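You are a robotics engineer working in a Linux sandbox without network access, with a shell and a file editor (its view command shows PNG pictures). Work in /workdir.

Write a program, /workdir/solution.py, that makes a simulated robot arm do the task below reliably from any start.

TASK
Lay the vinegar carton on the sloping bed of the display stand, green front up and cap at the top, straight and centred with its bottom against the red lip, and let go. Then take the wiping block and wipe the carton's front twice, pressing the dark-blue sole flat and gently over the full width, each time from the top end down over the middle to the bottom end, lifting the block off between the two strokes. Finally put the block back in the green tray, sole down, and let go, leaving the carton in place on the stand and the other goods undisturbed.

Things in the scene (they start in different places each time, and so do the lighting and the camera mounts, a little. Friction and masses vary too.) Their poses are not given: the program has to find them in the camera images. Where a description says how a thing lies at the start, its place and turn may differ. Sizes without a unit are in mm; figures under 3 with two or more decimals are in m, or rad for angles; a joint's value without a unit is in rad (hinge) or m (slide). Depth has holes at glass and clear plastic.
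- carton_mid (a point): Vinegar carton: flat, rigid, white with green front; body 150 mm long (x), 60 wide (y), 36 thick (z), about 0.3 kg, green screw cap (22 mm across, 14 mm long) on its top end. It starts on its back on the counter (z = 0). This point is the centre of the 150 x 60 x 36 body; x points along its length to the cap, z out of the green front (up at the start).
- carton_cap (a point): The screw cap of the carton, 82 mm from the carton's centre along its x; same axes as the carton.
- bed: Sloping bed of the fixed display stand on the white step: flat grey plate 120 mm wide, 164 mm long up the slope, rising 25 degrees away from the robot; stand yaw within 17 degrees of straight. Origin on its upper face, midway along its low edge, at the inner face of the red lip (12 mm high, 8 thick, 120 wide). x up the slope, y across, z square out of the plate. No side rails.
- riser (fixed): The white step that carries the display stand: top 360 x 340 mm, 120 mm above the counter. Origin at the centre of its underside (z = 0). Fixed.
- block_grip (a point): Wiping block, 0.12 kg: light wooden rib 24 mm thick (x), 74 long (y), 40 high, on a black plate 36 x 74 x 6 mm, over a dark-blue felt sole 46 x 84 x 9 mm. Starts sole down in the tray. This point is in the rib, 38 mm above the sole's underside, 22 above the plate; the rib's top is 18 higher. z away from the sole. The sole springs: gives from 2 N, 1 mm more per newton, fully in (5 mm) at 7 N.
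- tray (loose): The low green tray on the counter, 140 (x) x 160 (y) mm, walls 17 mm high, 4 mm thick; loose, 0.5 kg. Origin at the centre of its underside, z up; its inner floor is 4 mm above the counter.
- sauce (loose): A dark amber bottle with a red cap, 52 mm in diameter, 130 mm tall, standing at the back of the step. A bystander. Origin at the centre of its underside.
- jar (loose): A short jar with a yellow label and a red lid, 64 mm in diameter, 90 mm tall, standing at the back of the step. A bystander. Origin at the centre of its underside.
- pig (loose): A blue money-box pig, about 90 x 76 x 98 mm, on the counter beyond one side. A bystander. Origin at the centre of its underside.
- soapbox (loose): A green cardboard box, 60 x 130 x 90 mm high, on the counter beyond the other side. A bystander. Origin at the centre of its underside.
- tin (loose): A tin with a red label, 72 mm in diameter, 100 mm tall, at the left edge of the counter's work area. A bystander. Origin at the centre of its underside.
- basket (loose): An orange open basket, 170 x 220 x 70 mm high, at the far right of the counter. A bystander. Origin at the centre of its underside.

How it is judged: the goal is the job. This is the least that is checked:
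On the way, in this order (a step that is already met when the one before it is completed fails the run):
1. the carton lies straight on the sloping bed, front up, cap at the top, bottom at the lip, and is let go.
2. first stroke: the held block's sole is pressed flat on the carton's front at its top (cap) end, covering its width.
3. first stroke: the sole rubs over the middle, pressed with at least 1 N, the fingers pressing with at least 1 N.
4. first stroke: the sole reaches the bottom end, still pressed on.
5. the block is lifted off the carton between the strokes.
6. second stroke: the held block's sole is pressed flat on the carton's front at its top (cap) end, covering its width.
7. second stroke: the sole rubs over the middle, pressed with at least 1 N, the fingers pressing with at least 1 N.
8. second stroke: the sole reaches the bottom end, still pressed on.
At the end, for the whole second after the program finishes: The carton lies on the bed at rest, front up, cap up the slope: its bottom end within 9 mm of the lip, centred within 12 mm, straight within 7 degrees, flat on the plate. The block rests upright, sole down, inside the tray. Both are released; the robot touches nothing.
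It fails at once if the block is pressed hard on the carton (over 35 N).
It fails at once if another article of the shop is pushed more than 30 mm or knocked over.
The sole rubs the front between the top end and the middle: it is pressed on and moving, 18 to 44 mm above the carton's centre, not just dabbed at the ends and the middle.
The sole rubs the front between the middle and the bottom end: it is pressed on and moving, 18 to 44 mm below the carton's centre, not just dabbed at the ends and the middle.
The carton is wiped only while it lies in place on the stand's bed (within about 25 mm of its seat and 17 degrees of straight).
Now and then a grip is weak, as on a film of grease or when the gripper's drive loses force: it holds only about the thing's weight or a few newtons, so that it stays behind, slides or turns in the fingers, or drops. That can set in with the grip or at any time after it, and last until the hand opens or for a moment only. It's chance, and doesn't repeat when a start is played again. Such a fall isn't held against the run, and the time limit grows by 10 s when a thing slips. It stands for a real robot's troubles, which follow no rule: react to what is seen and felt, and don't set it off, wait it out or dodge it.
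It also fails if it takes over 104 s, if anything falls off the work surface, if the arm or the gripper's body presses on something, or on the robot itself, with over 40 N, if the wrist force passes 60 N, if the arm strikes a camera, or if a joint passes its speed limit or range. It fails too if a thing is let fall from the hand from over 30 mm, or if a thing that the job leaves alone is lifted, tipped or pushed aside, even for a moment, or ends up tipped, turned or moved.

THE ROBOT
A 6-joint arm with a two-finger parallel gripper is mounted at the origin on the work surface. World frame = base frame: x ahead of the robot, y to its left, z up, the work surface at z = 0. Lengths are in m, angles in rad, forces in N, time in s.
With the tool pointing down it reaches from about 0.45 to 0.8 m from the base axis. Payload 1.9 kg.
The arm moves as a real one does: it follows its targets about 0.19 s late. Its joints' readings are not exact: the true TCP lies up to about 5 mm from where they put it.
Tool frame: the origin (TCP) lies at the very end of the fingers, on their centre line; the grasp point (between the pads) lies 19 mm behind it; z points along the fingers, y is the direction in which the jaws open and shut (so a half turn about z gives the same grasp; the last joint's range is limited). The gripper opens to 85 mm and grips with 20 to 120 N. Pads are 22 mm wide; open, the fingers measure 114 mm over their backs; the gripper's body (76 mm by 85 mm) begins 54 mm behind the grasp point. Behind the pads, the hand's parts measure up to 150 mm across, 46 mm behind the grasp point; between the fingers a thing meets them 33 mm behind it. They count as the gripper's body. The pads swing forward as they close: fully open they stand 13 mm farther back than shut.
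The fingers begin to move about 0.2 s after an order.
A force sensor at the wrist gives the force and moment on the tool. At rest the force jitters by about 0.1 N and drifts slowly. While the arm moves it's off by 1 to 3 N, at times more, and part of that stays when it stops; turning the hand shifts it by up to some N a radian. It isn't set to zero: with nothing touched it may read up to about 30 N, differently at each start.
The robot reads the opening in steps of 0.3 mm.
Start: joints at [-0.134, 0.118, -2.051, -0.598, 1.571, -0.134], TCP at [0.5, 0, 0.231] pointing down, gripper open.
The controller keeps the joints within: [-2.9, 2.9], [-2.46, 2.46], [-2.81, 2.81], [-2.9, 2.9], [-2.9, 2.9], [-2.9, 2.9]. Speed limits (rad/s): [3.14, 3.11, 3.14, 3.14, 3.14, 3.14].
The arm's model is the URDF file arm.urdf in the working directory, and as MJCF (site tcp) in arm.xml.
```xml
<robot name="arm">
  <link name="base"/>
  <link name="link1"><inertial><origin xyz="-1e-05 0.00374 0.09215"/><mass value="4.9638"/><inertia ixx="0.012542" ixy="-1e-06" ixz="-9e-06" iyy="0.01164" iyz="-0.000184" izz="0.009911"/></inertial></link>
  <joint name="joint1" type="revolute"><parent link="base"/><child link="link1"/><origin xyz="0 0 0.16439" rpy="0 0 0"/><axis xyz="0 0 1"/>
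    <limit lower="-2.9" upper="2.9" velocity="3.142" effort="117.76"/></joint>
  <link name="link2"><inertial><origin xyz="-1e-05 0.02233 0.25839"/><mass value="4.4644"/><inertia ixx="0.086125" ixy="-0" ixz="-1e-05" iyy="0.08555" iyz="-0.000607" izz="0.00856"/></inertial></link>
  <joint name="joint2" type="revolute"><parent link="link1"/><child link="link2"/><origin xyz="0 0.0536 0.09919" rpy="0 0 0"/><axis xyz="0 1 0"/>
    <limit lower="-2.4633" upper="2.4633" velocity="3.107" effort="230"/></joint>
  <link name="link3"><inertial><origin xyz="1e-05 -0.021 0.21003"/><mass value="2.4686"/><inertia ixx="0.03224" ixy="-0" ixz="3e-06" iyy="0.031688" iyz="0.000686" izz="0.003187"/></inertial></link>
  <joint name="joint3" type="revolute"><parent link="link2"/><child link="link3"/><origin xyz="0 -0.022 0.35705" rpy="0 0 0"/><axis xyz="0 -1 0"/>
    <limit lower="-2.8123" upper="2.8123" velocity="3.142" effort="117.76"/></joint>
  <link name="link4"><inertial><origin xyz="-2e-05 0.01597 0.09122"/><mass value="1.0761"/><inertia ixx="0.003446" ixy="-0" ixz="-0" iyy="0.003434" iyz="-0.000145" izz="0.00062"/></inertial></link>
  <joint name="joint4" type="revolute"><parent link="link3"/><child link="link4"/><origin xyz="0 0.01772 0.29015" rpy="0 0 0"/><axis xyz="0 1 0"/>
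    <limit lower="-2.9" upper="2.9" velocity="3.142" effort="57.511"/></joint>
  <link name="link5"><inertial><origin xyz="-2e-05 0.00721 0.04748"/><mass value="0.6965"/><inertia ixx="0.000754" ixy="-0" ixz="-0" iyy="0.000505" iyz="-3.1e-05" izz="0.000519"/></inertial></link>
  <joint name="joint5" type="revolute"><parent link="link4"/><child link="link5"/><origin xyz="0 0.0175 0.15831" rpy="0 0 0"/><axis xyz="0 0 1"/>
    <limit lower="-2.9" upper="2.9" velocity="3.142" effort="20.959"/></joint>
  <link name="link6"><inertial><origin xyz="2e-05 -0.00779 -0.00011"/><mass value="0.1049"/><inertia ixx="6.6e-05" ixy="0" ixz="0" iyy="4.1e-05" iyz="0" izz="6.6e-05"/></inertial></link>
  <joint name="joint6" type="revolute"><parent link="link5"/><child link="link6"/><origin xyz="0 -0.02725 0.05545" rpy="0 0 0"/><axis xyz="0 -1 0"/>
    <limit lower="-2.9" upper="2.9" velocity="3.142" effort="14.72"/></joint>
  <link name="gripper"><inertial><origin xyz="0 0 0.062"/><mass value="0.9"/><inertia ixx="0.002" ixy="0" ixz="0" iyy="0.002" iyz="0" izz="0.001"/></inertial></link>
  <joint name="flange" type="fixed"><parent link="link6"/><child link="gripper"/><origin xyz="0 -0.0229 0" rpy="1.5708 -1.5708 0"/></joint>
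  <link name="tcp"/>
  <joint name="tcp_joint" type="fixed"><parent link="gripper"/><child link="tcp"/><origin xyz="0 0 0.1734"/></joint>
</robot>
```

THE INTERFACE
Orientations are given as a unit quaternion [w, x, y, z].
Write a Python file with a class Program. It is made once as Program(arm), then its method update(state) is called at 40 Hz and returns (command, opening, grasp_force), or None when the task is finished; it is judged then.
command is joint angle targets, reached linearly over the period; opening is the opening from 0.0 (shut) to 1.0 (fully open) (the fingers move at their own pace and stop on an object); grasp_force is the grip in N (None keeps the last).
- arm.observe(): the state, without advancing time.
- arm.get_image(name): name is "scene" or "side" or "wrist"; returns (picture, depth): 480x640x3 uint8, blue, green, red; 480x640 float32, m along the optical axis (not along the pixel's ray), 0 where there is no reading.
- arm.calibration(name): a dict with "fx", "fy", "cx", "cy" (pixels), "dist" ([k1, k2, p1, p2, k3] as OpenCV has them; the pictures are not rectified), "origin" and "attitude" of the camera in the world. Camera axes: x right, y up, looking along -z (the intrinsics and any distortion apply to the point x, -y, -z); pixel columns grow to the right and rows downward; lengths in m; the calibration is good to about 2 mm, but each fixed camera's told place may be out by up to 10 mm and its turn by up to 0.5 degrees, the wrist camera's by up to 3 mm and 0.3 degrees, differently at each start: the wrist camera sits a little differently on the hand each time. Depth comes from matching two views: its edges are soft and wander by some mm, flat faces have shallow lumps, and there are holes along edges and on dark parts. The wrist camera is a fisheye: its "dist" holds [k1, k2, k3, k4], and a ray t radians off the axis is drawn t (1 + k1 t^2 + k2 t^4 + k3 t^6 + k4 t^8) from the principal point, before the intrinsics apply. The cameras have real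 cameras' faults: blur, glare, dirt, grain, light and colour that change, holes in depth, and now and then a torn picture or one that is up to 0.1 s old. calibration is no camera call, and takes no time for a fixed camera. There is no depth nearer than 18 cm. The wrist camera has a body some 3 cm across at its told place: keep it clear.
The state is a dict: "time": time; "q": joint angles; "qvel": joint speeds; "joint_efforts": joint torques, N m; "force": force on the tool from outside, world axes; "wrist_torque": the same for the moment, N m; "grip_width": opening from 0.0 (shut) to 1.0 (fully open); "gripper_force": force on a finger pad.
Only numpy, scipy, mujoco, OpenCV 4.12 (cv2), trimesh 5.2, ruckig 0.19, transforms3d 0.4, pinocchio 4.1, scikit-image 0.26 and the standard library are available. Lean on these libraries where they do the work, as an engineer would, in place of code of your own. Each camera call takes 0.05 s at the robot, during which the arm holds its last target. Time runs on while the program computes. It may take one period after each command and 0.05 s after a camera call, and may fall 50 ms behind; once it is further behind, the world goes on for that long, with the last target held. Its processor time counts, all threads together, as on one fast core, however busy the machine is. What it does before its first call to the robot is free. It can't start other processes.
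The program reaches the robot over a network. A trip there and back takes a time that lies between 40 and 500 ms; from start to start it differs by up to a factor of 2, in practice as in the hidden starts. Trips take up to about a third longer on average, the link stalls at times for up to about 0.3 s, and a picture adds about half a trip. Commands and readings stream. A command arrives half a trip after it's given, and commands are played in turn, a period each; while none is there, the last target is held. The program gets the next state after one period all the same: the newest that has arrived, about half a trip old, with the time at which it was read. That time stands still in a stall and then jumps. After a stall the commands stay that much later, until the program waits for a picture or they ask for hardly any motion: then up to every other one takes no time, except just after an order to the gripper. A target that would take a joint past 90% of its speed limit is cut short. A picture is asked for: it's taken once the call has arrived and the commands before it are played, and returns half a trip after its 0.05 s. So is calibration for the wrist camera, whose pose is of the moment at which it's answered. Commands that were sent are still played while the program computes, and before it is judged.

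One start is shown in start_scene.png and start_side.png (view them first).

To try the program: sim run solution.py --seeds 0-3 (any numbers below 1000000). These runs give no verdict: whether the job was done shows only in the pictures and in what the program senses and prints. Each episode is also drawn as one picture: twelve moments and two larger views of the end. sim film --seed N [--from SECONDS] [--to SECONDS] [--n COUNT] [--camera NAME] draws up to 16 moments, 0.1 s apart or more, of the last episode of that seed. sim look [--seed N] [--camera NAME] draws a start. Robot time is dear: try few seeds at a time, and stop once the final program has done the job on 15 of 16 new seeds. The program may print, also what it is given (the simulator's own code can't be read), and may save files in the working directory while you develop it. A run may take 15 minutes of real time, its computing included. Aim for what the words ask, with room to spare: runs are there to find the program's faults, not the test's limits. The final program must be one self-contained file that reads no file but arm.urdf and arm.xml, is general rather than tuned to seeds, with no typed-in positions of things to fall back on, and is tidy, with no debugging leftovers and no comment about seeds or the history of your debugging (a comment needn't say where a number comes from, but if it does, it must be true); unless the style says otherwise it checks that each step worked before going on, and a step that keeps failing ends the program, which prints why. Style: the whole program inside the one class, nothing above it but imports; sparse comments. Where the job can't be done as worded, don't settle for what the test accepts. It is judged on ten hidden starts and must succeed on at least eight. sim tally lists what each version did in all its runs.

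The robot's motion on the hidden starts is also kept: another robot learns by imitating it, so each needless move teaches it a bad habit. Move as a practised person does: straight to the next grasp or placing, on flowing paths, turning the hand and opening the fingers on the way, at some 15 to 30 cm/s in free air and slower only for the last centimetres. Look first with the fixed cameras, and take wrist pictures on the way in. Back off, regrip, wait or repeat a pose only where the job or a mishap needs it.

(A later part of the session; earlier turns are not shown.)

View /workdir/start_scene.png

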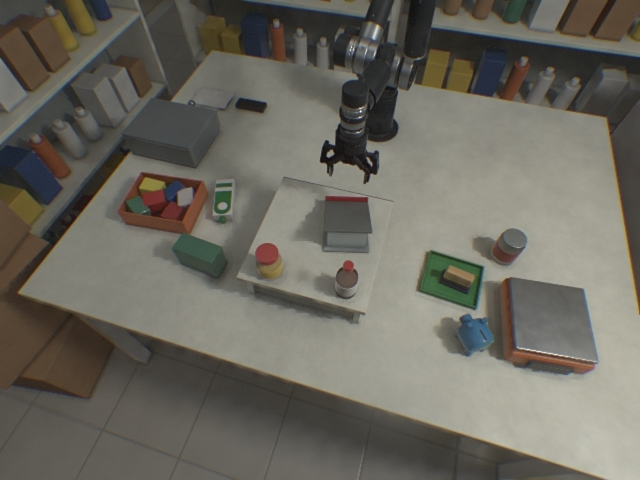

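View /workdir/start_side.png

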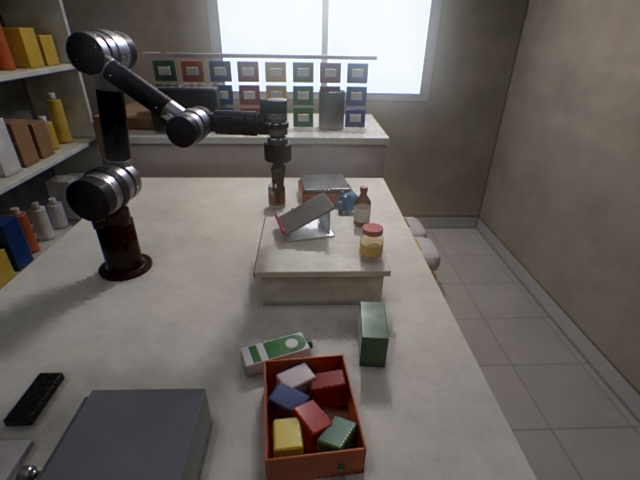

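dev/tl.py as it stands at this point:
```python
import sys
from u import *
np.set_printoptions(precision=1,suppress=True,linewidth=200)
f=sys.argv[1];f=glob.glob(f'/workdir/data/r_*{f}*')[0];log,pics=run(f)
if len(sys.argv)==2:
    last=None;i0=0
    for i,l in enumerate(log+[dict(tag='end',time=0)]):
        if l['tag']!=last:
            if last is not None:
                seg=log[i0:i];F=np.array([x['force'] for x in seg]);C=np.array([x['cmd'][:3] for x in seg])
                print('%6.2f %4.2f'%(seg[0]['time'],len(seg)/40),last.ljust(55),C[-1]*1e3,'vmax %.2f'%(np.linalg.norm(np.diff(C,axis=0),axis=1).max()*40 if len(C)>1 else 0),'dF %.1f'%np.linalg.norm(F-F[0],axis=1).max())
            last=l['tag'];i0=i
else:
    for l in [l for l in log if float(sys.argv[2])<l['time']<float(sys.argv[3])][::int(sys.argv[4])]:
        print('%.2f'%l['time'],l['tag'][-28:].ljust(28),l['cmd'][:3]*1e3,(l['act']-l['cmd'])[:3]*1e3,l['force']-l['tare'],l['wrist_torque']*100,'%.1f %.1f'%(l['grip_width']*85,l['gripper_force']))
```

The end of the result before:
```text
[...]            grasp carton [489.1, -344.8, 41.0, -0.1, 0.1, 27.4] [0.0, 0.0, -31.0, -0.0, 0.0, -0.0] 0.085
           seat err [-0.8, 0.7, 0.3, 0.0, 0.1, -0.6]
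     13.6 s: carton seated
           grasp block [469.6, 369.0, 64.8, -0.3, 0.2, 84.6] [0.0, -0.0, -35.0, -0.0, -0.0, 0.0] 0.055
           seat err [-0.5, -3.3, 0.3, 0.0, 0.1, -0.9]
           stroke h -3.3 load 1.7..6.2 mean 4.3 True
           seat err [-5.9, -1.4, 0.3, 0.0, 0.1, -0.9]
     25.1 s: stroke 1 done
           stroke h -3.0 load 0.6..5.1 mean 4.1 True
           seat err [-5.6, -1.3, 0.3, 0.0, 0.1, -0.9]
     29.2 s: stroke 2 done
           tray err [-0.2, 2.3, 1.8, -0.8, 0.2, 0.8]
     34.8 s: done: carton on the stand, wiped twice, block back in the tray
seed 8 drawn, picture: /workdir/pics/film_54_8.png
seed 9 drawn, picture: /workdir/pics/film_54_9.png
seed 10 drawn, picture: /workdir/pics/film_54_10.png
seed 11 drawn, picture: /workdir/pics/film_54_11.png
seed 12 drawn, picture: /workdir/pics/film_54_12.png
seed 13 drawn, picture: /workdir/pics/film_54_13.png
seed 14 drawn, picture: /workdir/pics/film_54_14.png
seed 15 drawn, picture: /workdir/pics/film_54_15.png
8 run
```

```bash
cd /workdir/dev; python tl.py 7351321853 26.8 29.5 2; echo; python tl.py 5031640278 | cut -c1-120; python tl.py 5031640278 8.6 11.3 3;echo; python tl.py 5031640278 26 28.6 2; echo; python tl.py 6850625156 31 34 4
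```

View /workdir/pics/film_54_15.png

```text
26.82 _use_block/_wipe/_move       [597.9  -0.8 267.5] [-68.1  19.9 -12.1] [ 0.  -0.2  0.1] [11.9 35.  -8.5] 23.2 50.1
26.88 _use_block/_wipe/_press      [599.   -1.1 265.7] [-59.1  17.8  -4. ] [0.2 0.8 0. ] [12.3 33.5 -8. ] 23.2 50.1
26.92 _use_block/_wipe/_press      [599.4  -1.2 264.8] [-51.9  16.    0.9] [ 0.3  0.2 -0.1] [11.9 32.8 -8.5] 23.2 50.1
26.98 _use_block/_wipe/_press      [599.8  -1.3 264. ] [-39.5  12.9   6.7] [ 0.7 -0.2 -0.3] [11.2 29.9 -8. ] 23.2 50.1
27.03 _use_block/_wipe/_press      [600.2  -1.4 263.1] [-30.6  10.7   9.8] [ 0.6 -0.6 -0.1] [10.4 26.1 -8.2] 23.2 50.1
27.07 _use_block/_wipe/_press      [600.6  -1.6 262.2] [-23.9   9.   11.2] [ 0.6 -1.  -0. ] [ 9.8 24.9 -8.1] 23.2 50.1
27.12 _use_block/_wipe/_press      [601.   -1.7 261.3] [-17.4   7.3  11. ] [ 0.2 -0.5  0.3] [ 9.9 25.1 -8.2] 23.2 50.1
27.18 _use_block/_wipe/_press      [601.4  -1.8 260.4] [-12.2   5.8   9. ] [ 0.2  0.4 -0.2] [10.2 27.3 -8.5] 23.2 50.1
27.23 _use_block/_wipe/_press      [601.8  -1.9 259.5] [-9.6  4.9  6.9] [ 0.1 -0.2 -0.4] [12.4 28.8 -8.2] 23.2 50.1
27.28 _use_block/_wipe/_press      [602.2  -2.  258.6] [-7.9  4.1  5.3] [-0.2  0.2 -0.2] [11.4 31.1 -8. ] 23.2 50.1
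27.33 _use_block/_wipe/_press      [602.5  -2.  258.1] [-6.8  3.4  4.3] [-0.5  0.  -0.4] [11.2 32.2 -8.7] 23.2 50.1
27.38 _use_block/_wipe/_press      [602.5  -2.1 257.9] [-5.7  2.8  4. ] [-0.1  0.1 -0. ] [11.3 31.4 -8.1] 23.2 50.1
27.43 _use_block/_wipe/_press      [602.5  -2.1 257.9] [-4.3  2.   3.9] [-0.2  0.6  0.4] [11.7 30.9 -8.8] 23.2 50.1
27.47 _use_block/_wipe/_press      [602.5  -2.1 257.9] [-3.7  1.7  3.7] [-0.4  0.5  0.3] [10.6 30.8 -8.2] 23.2 50.1
27.49 _use_block/_wipe/_press      [602.5  -2.1 257.9] [-3.2  1.5  3.5] [-0.1  0.4  0.6] [11.5 31.5 -9.1] 23.2 50.1
27.57 _use_block/_wipe/_press      [602.5  -2.1 257.9] [-2.2  0.9  2.5] [-0.4  0.  -0.1] [11.2 32.3 -8.3] 23.2 50.1
27.62 _use_block/_wipe/_press      [602.6  -2.1 257.7] [-1.6  0.6  1.8] [ 0.2 -0.5  0.4] [11.5 32.1 -8.7] 23.2 50.1
27.68 _use_block/_wipe/_press      [602.9  -2.2 257.1] [-1.4  0.4  1.6] [-0.1  0.1  0.5] [11.6 33.3 -7.8] 23.2 50.1
27.73 _use_block/_wipe/_press      [603.3  -2.3 256.3] [-1.4  0.4  1.9] [-0.2  0.1  0.3] [11.9 32.7 -8.4] 23.2 50.1
27.77 _use_block/_wipe/_press      [603.7  -2.4 255.4] [-1.7  0.4  2.5] [-0.2  0.4  0.5] [11.5 31.8 -8. ] 23.2 50.1
27.80 _use_block/_wipe/_press      [604.   -2.4 254.7] [-1.9  0.4  3.1] [-0.3  0.4  0.5] [11.7 32.2 -8.2] 23.2 50.1
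27.88 _use_block/_wipe/_press      [604.1  -2.5 254.4] [-1.8  0.4  3.5] [-0.2  0.6  0.5] [11.5 32.  -8.3] 23.2 50.1
27.93 _use_block/_wipe/_press      [604.2  -2.5 254.2] [-1.8  0.4  3.7] [-0.2  0.4  0.5] [12.  31.7 -8.6] 23.2 50.1
27.97 _use_block/_wipe/_press      [604.2  -2.5 254.2] [-1.7  0.4  3.7] [-0.5  0.5  0.5] [12.1 32.6 -7.8] 23.2 50.1
28.02 _use_block/_wipe/_press      [604.2  -2.5 254.1] [-1.4  0.4  3.4] [-0.5  0.7  0.5] [11.8 32.6 -8.7] 23.2 50.1
28.07 _use_block/_wipe/_press      [604.3  -2.5 254. ] [-1.2  0.3  3.1] [-2.4  0.5  3.1] [12.8 48.7 -8.4] 23.2 50.3
28.09 _use_block/_wipe/_press      [604.2  -2.5 254.1] [-1.   0.3  2.7] [-2.4  0.6  2.8] [15.1 50.7 -7.9] 23.2 50.3
28.09 _use_block/_wipe/_stroke     [603.9  -2.4 254.7] [-0.7  0.2  2.1] [-2.4  0.6  2.8] [15.1 50.7 -7.9] 23.2 50.3
28.18 _use_block/_wipe/_stroke     [603.5  -2.3 255.3] [ 0.3 -0.1  0.4] [-3.1  0.4  3.4] [13.8 50.3 -9.2] 23.2 50.4
28.23 _use_block/_wipe/_stroke     [603.   -2.2 255.4] [ 1.  -0.3 -0.1] [-3.4  0.7  4. ] [14.  53.4 -8.1] 23.2 50.5
28.28 _use_block/_wipe/_stroke     [602.1  -2.  255. ] [ 2.  -0.5 -0.1] [-3.5  0.7  4.5] [14.  54.1 -8.3] 23.2 50.5
28.38 _use_block/_wipe/_stroke     [600.8  -1.6 254.4] [ 3.5 -0.9  0.3] [-3.9  0.5  4.6] [  9.3  54.7 -11.1] 23.2 50.6
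28.42 _use_block/_wipe/_stroke     [599.   -1.2 253.5] [ 5.3 -1.4  1.1] [-3.8  0.4  4.7] [  7.7  54.8 -12.7] 23.2 50.6
28.47 _use_block/_wipe/_stroke     [596.8  -0.6 252.5] [ 7.5 -2.   2.1] [-3.5  0.5  4.8] [  8.6  48.8 -11.4] 23.2 50.7
28.53 _use_block/_wipe/_stroke     [594.1   0.1 251.2] [10.2 -2.6  3.4] [-3.6  0.6  4.7] [  8.2  49.  -11.4] 23.2 50.7
28.55 _use_block/_wipe/_stroke     [591.    0.9 249.7] [13.3 -3.4  4.9] [-3.7  0.4  4.9] [  8.7  49.7 -11. ] 23.2 50.7
28.61 _use_block/_wipe/_stroke     [587.6   1.8 248. ] [16.7 -4.3  6.5] [-3.7  0.4  4.9] [  8.1  49.9 -10.8] 23.2 50.7
28.66 _use_block/_wipe/_stroke     [583.8   2.8 246.2] [20.5 -5.3  8.3] [-3.3  0.4  4.6] [ 10.3  49.  -11. ] 23.2 50.7
28.69 _use_block/_wipe/_stroke     [579.8   3.8 244.3] [24.5 -6.4 10.4] [-3.2  0.5  4.8] [ 10.9  48.3 -10.7] 23.2 50.7
28.77 _use_block/_wipe/_stroke     [575.4   5.  242.2] [27.6 -7.3 12.6] [-0.3  0.6  5.3] [ 17.2 -15.4  -2.6] 23.2 50.8
28.82 _use_block/_wipe/_stroke     [570.9   6.1 240. ] [30.4 -8.4 14.2] [-0.5  0.6  5.1] [ 16.6 -12.9  -3. ] 23.2 50.7
28.88 _use_block/_wipe/_stroke     [566.1   7.4 237.7] [32.3 -9.4 15.2] [-0.1  0.   5.3] [ 17.9 -12.1  -2.6] 23.2 50.7
28.93 _use_block/_wipe/_stroke     [561.3   8.6 235.4] [ 34.9 -10.4  16.5] [0.8 0.8 4.7] [ 17.8 -11.8  -2.9] 23.2 50.7
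28.98 _use_block/_wipe/_stroke     [556.3   9.9 233. ] [ 36.9 -11.4  17.5] [0.7 0.8 4.7] [ 14.  -11.   -4.4] 23.2 50.7
29.01 _use_block/_wipe/_stroke     [551.4  11.2 230.6] [ 39.8 -12.2  18.9] [-0.1  1.   4.7] [ 12.  -10.5  -5.1] 23.2 50.7
29.03 _use_block/_wipe/_stroke     [546.4  12.5 228.3] [ 43.  -13.   20.5] [-0.   0.7  4.4] [11.6 -9.5 -5.9] 23.2 50.7
29.12 _use_block/_wipe/_stroke     [541.5  13.7 225.9] [ 41.1 -11.9  19.5] [-0.2  1.3  3.6] [10.9 -7.  -5.7] 23.2 50.7
29.18 _use_block/_wipe/_stroke     [536.7  15.  223.6] [ 41.7 -11.9  19.8] [-0.1  0.8  4.1] [11.9 -6.7 -5.5] 23.2 50.7
29.23 _use_block/_wipe/_stroke     [532.   16.2 221.4] [ 42.1 -11.8  20. ] [0.3 0.7 5.1] [11.2 -6.4 -5.5] 23.2 50.7
29.28 _use_block/_wipe/_stroke     [527.6  17.3 219.2] [ 41.3 -11.4  19.6] [0.4 1.3 4.2] [11.4 -6.3 -5.1] 23.2 50.7
29.32 _use_block/_wipe/_stroke     [523.4  18.4 217.2] [ 42.4 -11.7  20.1] [0.2 0.9 4.4] [10.9 -6.1 -5.9] 23.2 50.7
29.38 _use_block/_wipe/_stroke     [519.5  19.5 215.3] [ 40.7 -11.2  19.3] [0.4 1.  4. ] [11.6 -5.  -4.9] 23.2 50.7
29.43 _use_block/_wipe/_stroke     [515.9  20.4 213.6] [ 39.4 -10.9  18.6] [0.3 0.7 3.7] [11.2 -5.4 -5.4] 23.2 50.7
29.48 _use_block/_wipe/_stroke     [512.6  21.2 212. ] [ 37.8 -10.4  17.8] [0.2 0.6 4.6] [11.8 -4.4 -4.5] 23.2 50.7

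  0.08 1.77 _seat_carton/_locate/_move                              [ 474.4 -346.   166.6] vmax 0.26 dF 2.9
  2.39 0.40 _seat_carton/_locate/_hold                              [ 474.4 -346.2  162.6] vmax 0.05 dF 2.3
  2.79 1.18 _seat_carton/_pick/_move                                [ 489.  -344.9   12.7] vmax 0.22 dF 2.5
  4.27 0.15 _seat_carton/_pick/_hold                                [ 489.  -344.9   10. ] vmax 0.03 dF 1.4
  4.39 0.70 _seat_carton/_pick/_close                               [ 489.  -344.9   10. ] vmax 0.00 dF 12.4
  5.12 2.58 _seat_carton/_lay_carton/_carry/_move                   [530.8  37.7 237.6] vmax 0.27 dF 6.9
  7.68 0.15 _seat_carton/_lay_carton/_hold                          [532.1  38.8 235. ] vmax 0.04 dF 1.8
  7.83 1.75 _seat_carton/_lay_carton/_set_down/_feel/_move          [551.8  38.4 191. ] vmax 0.11 dF 1.4
 10.08 1.20 _seat_carton/_lay_carton/_feel/_move                    [540.5  36.9 190.6] vmax 0.04 dF 38.3
 11.28 0.23 _seat_carton/_lay_carton/_feel                          [540.1  36.9 190.4] vmax 0.00 dF 4.0
 11.50 0.55 _seat_carton/_lay_carton/_release                       [543.9  37.4 192.2] vmax 0.04 dF 11.7
 12.06 0.88 _seat_carton/_locate/_move                              [474.8  31.1 326.1] vmax 0.27 dF 2.1
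 12.91 0.40 _seat_carton/_locate/_hold                              [473.   30.9 329.7] vmax 0.05 dF 4.3
 13.32 2.27 _locate/_move                                           [475.6 358.8 187.7] vmax 0.27 dF 5.1
 15.91 0.40 _locate/_hold                                           [475.6 358.8 185. ] vmax 0.03 dF 4.0
 16.30 1.20 _pick/_move                                             [469.5 368.8  32.2] vmax 0.22 dF 2.9
 17.76 0.15 _pick/_hold                                             [469.5 368.8  29.8] vmax 0.03 dF 1.1
 17.91 0.60 _pick/_close                                            [469.5 368.8  29.8] vmax 0.00 dF 1.2
 18.51 2.50 _use_block/_carry/_move                                 [556.7  45.6 298.4] vmax 0.27 dF 4.8
 21.00 0.35 _use_block/_wipe/_hold                                  [557.9  44.7 296.3] vmax 0.03 dF 3.8
 21.36 0.47 _use_block/_wipe/_move                                  [569.4  42.8 272.3] vmax 0.08 dF 1.3
 22.12 0.93 _use_block/_wipe/_press                                 [574.7  43.2 260.9] vmax 0.03 dF 3.3
 23.04 1.80 _use_block/_wipe/_stroke                                [470.1  28.9 212.7] vmax 0.11 dF 4.4
 24.82 1.02 _use_block/_wipe/_move                                  [568.5  42.3 273.2] vmax 0.22 dF 3.7
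 26.13 1.00 _use_block/_wipe/_press                                 [574.7  43.2 260.7] vmax 0.05 dF 3.6
 27.16 1.82 _use_block/_wipe/_stroke                                [470.   28.9 213. ] vmax 0.11 dF 3.5
 28.98 3.50 _use_block/_set_down/_feel/_move                        [474.4 372.7  27.5] vmax 0.27 dF 2.7
 32.77 0.42 _use_block/_release                                     [474.4 372.7  30.5] vmax 0.03 dF 2.6
 33.17 0.90 _locate/_move                                           [473.4 362.9 186.3] vmax 0.27 dF 1.6
 34.08 0.40 _locate/_hold                                           [473.4 362.7 189.8] vmax 0.04 dF 2.7
 34.48 0.03                                                         [473.4 362.7 189.8] vmax 0.00 dF 0.0
8.62 carton/_set_down/_feel/_move [539.9  37.4 217.1] [-7.6  1.  19. ] [0.  0.2 0.1] [ 2.  43.6  2.2] 58.7 54.3
8.71 carton/_set_down/_feel/_move [542.1  37.2 212. ] [-9.4  1.2 23.2] [0.1 0.2 0.1] [ 2.6 42.   2.3] 58.7 54.3
8.78 carton/_set_down/_feel/_move [543.7  37.4 208.5] [-10.2   1.   24.6] [-0.  -0.3  0.1] [ 2.8 42.2  2.7] 58.7 54.3
8.86 carton/_set_down/_feel/_move [545.3  37.6 205.1] [-10.2   0.6  22.4] [-0.2 -0.3  0.3] [ 3.4 42.1  2.1] 58.7 54.3
8.93 carton/_set_down/_feel/_move [546.8  37.8 201.7] [-10.3   0.3  18.5] [ 0.2  0.1 -0.7] [ 1.9 42.8  1.7] 58.7 54.3
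9.00 carton/_set_down/_feel/_move [548.   37.9 199.2] [-10.1  -0.   15.3] [ 0.2  0.  -0.4] [ 2.9 47.1  1.9] 58.7 54.3
9.06 carton/_set_down/_feel/_move [548.5  38.  198.1] [-8.8 -0.2 13.1] [ 0.2 -0.2  0. ] [ 2.8 44.2  2.1] 58.7 54.3
9.15 carton/_set_down/_feel/_move [548.8  38.  197.6] [-6.1 -0.5 10.1] [0.1 0.2 0. ] [ 3.  42.5  1.4] 58.7 54.3
9.18 carton/_set_down/_feel/_move [549.   38.1 197. ] [-5.7 -0.6  9.8] [0.  0.  0.2] [ 2.2 42.5  2.4] 58.7 54.3
9.18 carton/_set_down/_feel/_move [549.3  38.1 196.5] [-5.9 -0.7 10.3] [0.  0.  0.1] [ 2.2 42.5  2.4] 58.7 54.3
9.18 carton/_set_down/_feel/_move [549.5  38.1 195.9] [-6.2 -0.7 10.9] [0. 0. 0.] [ 2.2 42.5  2.4] 58.7 54.3
9.44 carton/_set_down/_feel/_move [549.8  38.2 195.4] [-1.9 -0.3  3.2] [-0.1 -0.  -0.6] [ 2.7 43.5  2.6] 58.7 54.3
9.53 carton/_set_down/_feel/_move [550.   38.2 194.8] [-1.7 -0.3  3.4] [-0.3 -0.1 -0. ] [ 2.9 44.1  1.6] 58.7 54.3
9.59 carton/_set_down/_feel/_move [550.3  38.2 194.3] [-1.8 -0.3  4. ] [-0.3 -0.2 -0. ] [ 3.3 43.3  1.9] 58.7 54.3
9.68 carton/_set_down/_feel/_move [550.5  38.3 193.8] [-1.8 -0.2  4.4] [-0.5 -0.1  0.1] [ 1.9 43.8  1.9] 58.7 54.3
9.76 carton/_set_down/_feel/_move [550.8  38.3 193.2] [-1.8 -0.2  4.4] [-0.3 -0.5  0.1] [ 2.5 43.3  2.1] 58.7 54.3
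9.80 carton/_set_down/_feel/_move [551.   38.3 192.7] [-2.  -0.2  4.6] [ 0.1 -0.3 -0. ] [ 2.4 43.2  1.1] 58.7 54.3
9.89 carton/_set_down/_feel/_move [551.3  38.4 192.1] [-1.9 -0.2  4.3] [-0.1 -0.2  0.2] [ 2.3 43.5  2.5] 58.7 54.3
9.98 carton/_set_down/_feel/_move [551.5  38.4 191.6] [-1.9 -0.2  4.1] [0.1 0.2 0.2] [ 3.5 43.6  2.3] 58.7 54.3
10.06 carton/_set_down/_feel/_move [551.8  38.4 191. ] [-1.9 -0.3  4.1] [ 0.2 -0.   0.7] [ 4.3 45.4  1.9] 58.7 54.4
10.13 rton/_lay_carton/_feel/_move [551.2  38.3 192.2] [-0.9 -0.2  3. ] [-8.  -1.2  8.1] [ 17.6 128.9  21.9] 58.7 55.5
10.19 rton/_lay_carton/_feel/_move [549.9  38.2 194.4] [0.8 0.  0.9] [-12.1  -1.7  12.1] [ 24.1 169.8  31.3] 58.7 56.1
10.29 rton/_lay_carton/_feel/_move [549.1  38.1 194.7] [2.1 0.2 0.9] [-18.3  -2.   18.5] [ 35.9 233.1  43.1] 58.7 57.0
10.36 rton/_lay_carton/_feel/_move [548.4  38.  194.3] [3.1 0.3 1.3] [-22.8  -2.5  22.5] [ 44.1 274.1  50.8] 58.7 57.6
10.43 rton/_lay_carton/_feel/_move [547.8  37.9 194. ] [4.2 0.4 1.8] [-27.   -2.8  27.4] [ 53.4 319.9  58.7] 58.7 58.3
10.51 rton/_lay_carton/_feel/_move [547.1  37.8 193.7] [5.3 0.5 2.3] [-31.4  -3.4  32.4] [ 61.  364.3  66.3] 58.7 59.0
10.58 rton/_lay_carton/_feel/_move [546.4  37.7 193.4] [6.2 0.6 2.7] [-31.6  -3.2  32.3] [ 63.  367.8  67.5] 58.7 59.2
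10.62 rton/_lay_carton/_feel/_move [545.8  37.6 193.1] [6.9 0.7 3. ] [-31.8  -3.4  32.4] [ 64.8 368.3  67.7] 58.7 59.2
10.73 rton/_lay_carton/_feel/_move [545.1  37.5 192.8] [7.4 0.8 3.5] [-3.1 -0.3 11.5] [27.6 53.7 18.1] 58.7 55.6
10.80 rton/_lay_carton/_feel/_move [544.4  37.4 192.4] [7.9 0.9 3.9] [-1.  -0.8  6.1] [ 4.2 46.   2.4] 58.7 55.0
10.86 rton/_lay_carton/_feel/_move [543.7  37.4 192.1] [8.3 1.  4.2] [-0.2 -0.6  5.1] [ 5.7 39.8  1.9] 58.7 54.8
10.94 rton/_lay_carton/_feel/_move [543.1  37.3 191.8] [7.5 1.2 3.6] [-0.8 -0.7  6.6] [11.1 31.8  1.1] 58.7 55.0
10.94 rton/_lay_carton/_feel/_move [542.4  37.2 191.5] [8.2 1.3 3.9] [-0.8 -0.7  6.6] [11.1 31.8  1.1] 58.7 55.0
11.11 rton/_lay_carton/_feel/_move [541.7  37.1 191.2] [6.1 1.6 2.9] [-1.4 -1.1 12.6] [ 25.8 -18.6  -0.8] 58.7 55.6
11.15 rton/_lay_carton/_feel/_move [541.   37.  190.9] [6.4 1.8 3. ] [-1.  -0.8 10.8] [23.1 -7.5 -0.2] 58.7 55.5
11.27 rton/_lay_carton/_feel/_move [540.5  36.9 190.6] [5.7 1.9 2.7] [-0.6 -0.8  9.2] [19.9 -0.2 -0.9] 58.7 55.2

26.05 _use_block/_wipe/_move       [562.6  41.4 278.3] [-67.7 -11.2 -20.6] [-1.  -0.2  0.2] [ 2.5 42.  15.1] 23.2 51.1
26.10 _use_block/_wipe/_move       [567.1  42.1 274.8] [-64.1 -10.9 -11.9] [-0.7  0.4  1.6] [ 2.3 39.8 14.5] 23.2 51.1
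26.13 _use_block/_wipe/_press      [569.4  42.4 271.9] [-60.5 -10.6  -5.7] [0. 0. 0.] [ 3.6 33.8 15.4] 23.2 51.1
26.18 _use_block/_wipe/_press      [570.4  42.5 270.2] [-54.9  -9.9  -0.4] [0.  0.3 0.2] [ 2.9 29.9 15.6] 23.2 51.1
26.23 _use_block/_wipe/_press      [570.8  42.6 269.2] [-48.7  -9.1   3.7] [-0.8 -0.3 -0.6] [ 2.  36.3 14.5] 23.2 51.1
26.29 _use_block/_wipe/_press      [571.3  42.7 268.3] [-39.8  -7.9   7.6] [-0.2  0.5 -0. ] [ 2.5 41.2 14.2] 23.2 51.1
26.36 _use_block/_wipe/_press      [571.7  42.7 267.4] [-29.3  -6.5  10.7] [ 0.5  0.4 -0. ] [ 2.7 35.  14.2] 23.2 51.1
26.39 _use_block/_wipe/_press      [572.1  42.8 266.5] [-24.4  -5.9  11.9] [ 0.1 -0.1  0.3] [ 3.3 30.9 15.8] 23.2 51.1
26.46 _use_block/_wipe/_press      [572.5  42.9 265.6] [-16.   -4.9  11. ] [ 0.5  0.5 -0. ] [ 4.8 28.9 15. ] 23.2 51.1
26.50 _use_block/_wipe/_press      [572.9  42.9 264.7] [-12.7  -4.3   9.2] [ 0.1  0.1 -0.5] [ 3.3 32.  15.2] 23.2 51.1
26.56 _use_block/_wipe/_press      [573.3  43.  263.8] [-9.7 -3.7  6.1] [-0.2  0.  -0.4] [ 3.3 37.2 14.4] 23.2 51.1
26.61 _use_block/_wipe/_press      [573.7  43.  263.1] [-7.9 -3.2  5.1] [-0.2 -0.  -0.2] [ 2.2 36.3 15.1] 23.2 51.1
26.65 _use_block/_wipe/_press      [573.8  43.1 262.7] [-6.5 -2.7  4.8] [-0.3  0.2  0.1] [ 2.6 35.6 15.3] 23.2 51.1
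26.69 _use_block/_wipe/_press      [573.8  43.1 262.7] [-5.4 -2.2  4.5] [ 0.2 -0.3 -0.2] [ 2.8 36.5 14.3] 23.2 51.1
26.75 _use_block/_wipe/_press      [573.8  43.1 262.7] [-4.  -1.6  4.2] [-0.  0. -0.] [ 2.6 35.8 15.2] 23.2 51.1
26.80 _use_block/_wipe/_press      [573.8  43.1 262.7] [-3.2 -1.1  3.7] [0.  0.1 0.3] [ 3.1 37.3 14.6] 23.2 51.1
26.85 _use_block/_wipe/_press      [573.9  43.1 262.7] [-2.4 -0.8  3.1] [0.5 0.2 0.2] [ 4.  37.8 14.6] 23.2 51.1
26.90 _use_block/_wipe/_press      [573.9  43.1 262.5] [-1.9 -0.5  2.5] [0.  0.3 0.3] [ 3.1 37.9 14.2] 23.2 51.0
26.96 _use_block/_wipe/_press      [574.1  43.1 262. ] [-1.5 -0.3  2. ] [ 0.4  0.1 -0.1] [ 3.5 37.5 15.1] 23.2 51.0
26.99 _use_block/_wipe/_press      [574.5  43.2 261.3] [-1.6 -0.3  2.3] [0.1 0.5 0. ] [ 3.2 38.1 15.3] 23.2 51.0
27.05 _use_block/_wipe/_press      [574.8  43.2 260.6] [-1.5 -0.2  2.6] [-2.1  0.   1.8] [-0.  55.7 11.2] 23.2 51.4
27.11 _use_block/_wipe/_press      [574.8  43.2 260.5] [-1.3 -0.2  2.6] [-2.2 -0.2  2.5] [-3.3 56.   9.6] 23.2 51.4
27.16 _use_block/_wipe/_stroke     [574.6  43.2 261.1] [-0.9 -0.1  2. ] [-2.1 -0.2  2.6] [-4.5 57.2 10.1] 23.2 51.4
27.21 _use_block/_wipe/_stroke     [574.3  43.1 261.6] [-0.4 -0.1  1.4] [-2.3 -0.3  2.8] [-4.2 58.3 10.1] 23.2 51.5
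27.26 _use_block/_wipe/_stroke     [574.   43.1 261.6] [ 0.1 -0.   1.1] [-2.5  0.   3. ] [-4.3 60.2  8.9] 23.2 51.5
27.31 _use_block/_wipe/_stroke     [573.3  43.  261.3] [0.9 0.1 1. ] [-3.1 -0.4  3.4] [-4.4 64.4  9.4] 23.2 51.6
27.36 _use_block/_wipe/_stroke     [572.2  42.8 260.8] [2.3 0.3 1. ] [-2.8 -0.3  3.7] [-4.1 57.7  9.9] 23.2 51.6
27.38 _use_block/_wipe/_stroke     [570.6  42.6 260.1] [4.  0.5 1.6] [-2.7 -0.   3.9] [-3.7 54.7 10. ] 23.2 51.6
27.45 _use_block/_wipe/_stroke     [568.5  42.3 259.1] [6.1 0.8 2.2] [-3.   0.1  4.2] [-3.1 53.7 10.1] 23.2 51.6
27.49 _use_block/_wipe/_stroke     [566.   42.  257.9] [8.7 1.2 3.4] [-3.   0.1  3.9] [-2.9 54.1 11. ] 23.2 51.6
27.54 _use_block/_wipe/_stroke     [563.1  41.6 256.6] [11.6  1.6  4.8] [-2.9 -0.   4.2] [-2.7 53.8 10.6] 23.2 51.6
27.60 _use_block/_wipe/_stroke     [559.8  41.1 255. ] [14.9  2.   6.4] [-2.9 -0.1  4.1] [-3.3 54.9 10.3] 23.2 51.6
27.64 _use_block/_wipe/_stroke     [556.1  40.6 253.3] [18.6  2.5  8.1] [-2.6 -0.2  4.1] [-5.2 52.2  9.3] 23.2 51.7
27.69 _use_block/_wipe/_stroke     [552.   40.1 251.4] [22.1  3.1  9.9] [-0.2 -0.4  5. ] [-14.7  -4.2   8.5] 23.2 51.6
27.69 _use_block/_wipe/_stroke     [547.7  39.5 249.4] [26.4  3.7 12. ] [-0.2 -0.4  5. ] [-14.7  -4.2   8.5] 23.2 51.6
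27.69 _use_block/_wipe/_stroke     [543.2  38.9 247.3] [30.9  4.3 14.1] [-0.2 -0.4  5. ] [-14.7  -4.2   8.5] 23.2 51.6
27.85 _use_block/_wipe/_stroke     [538.4  38.2 245. ] [28.8  5.5 13.1] [-0.3 -0.3  4.6] [-12.5  -2.9   8.8] 23.2 51.6
27.91 _use_block/_wipe/_stroke     [533.5  37.6 242.7] [30.2  6.  13.9] [-0.4 -0.3  4.7] [-8.7 -1.8 11.1] 23.2 51.6
27.96 _use_block/_wipe/_stroke     [528.5  36.9 240.4] [32.7  6.2 15. ] [-0.9 -0.5  4.4] [-5.2 -2.1 13.2] 23.2 51.6
27.98 _use_block/_wipe/_stroke     [523.4  36.2 238. ] [36.7  6.5 16.9] [-1.   0.4  4.8] [-3.1 -2.5 13.3] 23.2 51.6
28.02 _use_block/_wipe/_stroke     [518.3  35.5 235.6] [39.8  6.7 18.5] [-0.5  0.   4.7] [-5.1 -2.5 11.1] 23.2 51.6
28.11 _use_block/_wipe/_stroke     [513.2  34.8 233.3] [39.6  6.3 18.6] [-0.9 -0.1  3.6] [-5.5 -1.5 12.9] 23.2 51.6
28.16 _use_block/_wipe/_stroke     [508.2  34.1 230.9] [40.6  6.1 19. ] [-0.7 -0.3  4.2] [-6.4 -1.7 12.1] 23.2 51.6
28.19 _use_block/_wipe/_stroke     [503.4  33.4 228.7] [42.6  6.3 19.9] [-1.1 -0.2  4.1] [-6.9 -1.  11.2] 23.2 51.6
28.25 _use_block/_wipe/_stroke     [498.7  32.8 226.5] [42.1  6.  19.6] [-0.5  1.   3.9] [-6.6  0.2 11.5] 23.2 51.5
28.30 _use_block/_wipe/_stroke     [494.3  32.2 224.4] [41.9  5.9 19.4] [-1.1 -0.6  4. ] [-7.4  0.5 10.7] 23.2 51.5
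28.34 _use_block/_wipe/_stroke     [490.1  31.6 222.5] [42.   5.9 19.5] [ 0.2 -0.3  3.8] [-6.5  0.8 10.6] 23.2 51.5
28.39 _use_block/_wipe/_stroke     [486.3  31.1 220.7] [40.9  5.7 19. ] [-0.1 -0.3  3.7] [-6.1  1.2 11.2] 23.2 51.5
28.44 _use_block/_wipe/_stroke     [482.8  30.6 219. ] [39.5  5.5 18.3] [ 0.5 -1.1  3.8] [-6.9  0.9 11.1] 23.2 51.5
28.50 _use_block/_wipe/_stroke     [479.6  30.2 217.5] [36.8  5.2 17. ] [ 0.6 -0.5  4.3] [-6.8  1.8 10.1] 23.2 51.5
28.54 _use_block/_wipe/_stroke     [476.9  29.8 216.3] [35.3  5.  16.3] [-0.  -0.1  4. ] [-6.6  2.  12. ] 23.2 51.5
28.59 _use_block/_wipe/_stroke     [474.6  29.5 215.2] [32.8  4.6 15.1] [-0.6  0.2  4.3] [-6.7  2.1 11.4] 23.2 51.5

31.02 _block/_set_down/_feel/_move [ 535.  -341.   161.8] [-6.7 55.6 79.6] [ 0.4 -0.4 -0.4] [-17.3  32.1 -43.4] 23.2 50.1
31.12 _block/_set_down/_feel/_move [ 535.  -341.8  134.8] [-4.1 35.3 92.9] [ 0.5  1.  -0.2] [-21.3  26.8 -42.9] 23.2 50.1
31.21 _block/_set_down/_feel/_move [ 535.1 -341.8  107.8] [ -3.5  22.2 102.7] [-0.2 -0.6  0.2] [-21.1  29.3 -41.9] 23.2 50.0
31.32 _block/_set_down/_feel/_move [ 535.1 -341.8   81.4] [ -1.8   9.4 102.1] [-0.  -0.2  0.5] [-20.   29.5 -42.2] 23.2 50.0
31.43 _block/_set_down/_feel/_move [ 535.1 -341.8   60.2] [ 0.4  3.2 99.7] [ 0.3 -0.7 -0.1] [-20.3  24.4 -42.5] 23.2 50.1
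31.52 _block/_set_down/_feel/_move [ 535.1 -341.8   47.7] [ 0.5  1.4 85.4] [-0.7 -1.1 -0.2] [-17.5  26.9 -42. ] 23.2 50.1
31.62 _block/_set_down/_feel/_move [ 535.1 -341.8   41.5] [ 0.4  1.  66.8] [0.8 0.  0.2] [-17.7  26.5 -41.4] 23.2 50.1
31.73 _block/_set_down/_feel/_move [ 535.1 -341.8   36.5] [ 0.1  1.1 42.6] [ 0.3  0.6 -0.2] [-17.4  26.4 -41. ] 23.2 50.0
31.82 _block/_set_down/_feel/_move [ 535.1 -341.8   31.7] [-0.4  1.4 29.6] [-0.2 -0.2 -0.3] [-17.3  26.7 -42.1] 23.2 50.0
31.89 _block/_set_down/_feel/_move [ 535.1 -341.8   28.8] [-0.7  1.5 23.5] [ 0.1 -0.1 -0.1] [-16.6  27.6 -41.7] 23.2 50.0
32.02 _block/_set_down/_feel/_move [ 535.1 -341.8   27.9] [-0.2  0.6 14.6] [ 0.3  0.  -0.3] [-17.5  25.8 -42.2] 23.2 50.1
32.12 _block/_set_down/_feel/_move [ 535.1 -341.8   27.1] [ 0.   0.2 10.3] [-0.2  0.1 -0.1] [-16.4  26.5 -42.1] 23.2 50.1
32.22 _block/_set_down/_feel/_move [ 535.1 -341.8   26.3] [-0.   0.1  7.1] [ 0.2 -0.2 -0.1] [-15.8  27.  -41.1] 23.2 50.1
32.32 _block/_set_down/_feel/_move [ 535.1 -341.8   25.5] [-0.2  0.2  4.7] [0.2 0.  0. ] [-16.5  26.4 -42.3] 23.2 50.1
32.42 _block/_set_down/_feel/_move [ 535.1 -341.8   24.7] [-0.2  0.2  3.7] [-0.   0.2  0.3] [-16.9  25.8 -41. ] 23.2 50.1
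32.50 _block/_set_down/_feel/_move [ 535.1 -341.8   23.9] [-0.2  0.1  3.7] [0.  0.4 0.2] [-16.2  25.7 -41.5] 23.2 50.1
32.62 _block/_set_down/_feel/_move [ 535.1 -341.8   23.1] [-0.3  0.1  3.3] [-0.1  0.2  0.3] [-16.3  26.7 -41.3] 23.2 50.1
32.68 _block/_set_down/_feel/_move [ 535.1 -341.8   22.3] [-0.3  0.2  3.6] [0.2 0.3 0.3] [-16.3  26.1 -40.9] 23.2 50.1
32.80 _use_block/_release          [ 535.1 -341.8   21.8] [-0.3  0.1  3.2] [-0.3  0.5  3. ] [ -3.8  32.5 -40.3] 23.2 50.4
32.92 _use_block/_release          [ 535.1 -341.8   24.1] [-0.3  0.1  0. ] [0. 0. 4.] [-13.   24.5 -41.1] 23.2 50.6
33.02 _use_block/_release          [ 535.1 -341.8   25. ] [-0.3  0.1 -1.5] [ 0.3 -0.4  4.5] [-21.6  15.  -40.8] 23.2 50.7
33.10 _use_block/_release          [ 535.1 -341.8   25. ] [-0.3  0.1 -2. ] [ 0.2 -0.4  5.1] [-23.3  10.4 -41.3] 23.2 50.7
33.22 _use_block/_release          [ 535.1 -341.8   25. ] [-0.3  0.1 -2.8] [-0.7  0.3  5.6] [-10.2  32.6 -41.7] 23.2 50.8
33.31 _use_block/_release          [ 535.1 -341.8   25. ] [-0.3  0.1 -2.8] [ 0.6 -0.2  3.3] [-22.4  22.2 -41.3] 25.9 0.2
33.42 _locate/_move                [ 535.  -341.8   25.6] [-0.4  0.  -3.5] [-0.1  0.2  1.4] [-14.9  25.4 -41.5] 42.8 0.0
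33.52 _locate/_move                [ 534.9 -341.4   31.4] [-0.4 -0.2 -8.9] [-0.   0.2  1.4] [-15.9  26.4 -41.3] 54.7 0.0
33.61 _locate/_move                [ 534.5 -340.6   46. ] [  0.1  -1.1 -22.6] [0.  0.2 1.8] [-17.   26.  -41.1] 55.0 0.0
33.73 _locate/_move                [ 533.9 -339.3   69. ] [  0.8  -2.5 -44.7] [0.1 0.3 1.3] [-16.2  25.4 -42. ] 55.0 0.0
33.83 _locate/_move                [ 533.3 -337.8   95.7] [  1.5  -4.1 -70.8] [ 0.2 -0.1  0.9] [-16.3  25.7 -41.2] 55.0 0.0
33.92 _locate/_move                [ 532.6 -336.2  122.7] [  2.2  -5.6 -94.1] [0.5 0.4 0.2] [-15.6  26.4 -41.5] 55.0 0.0
```

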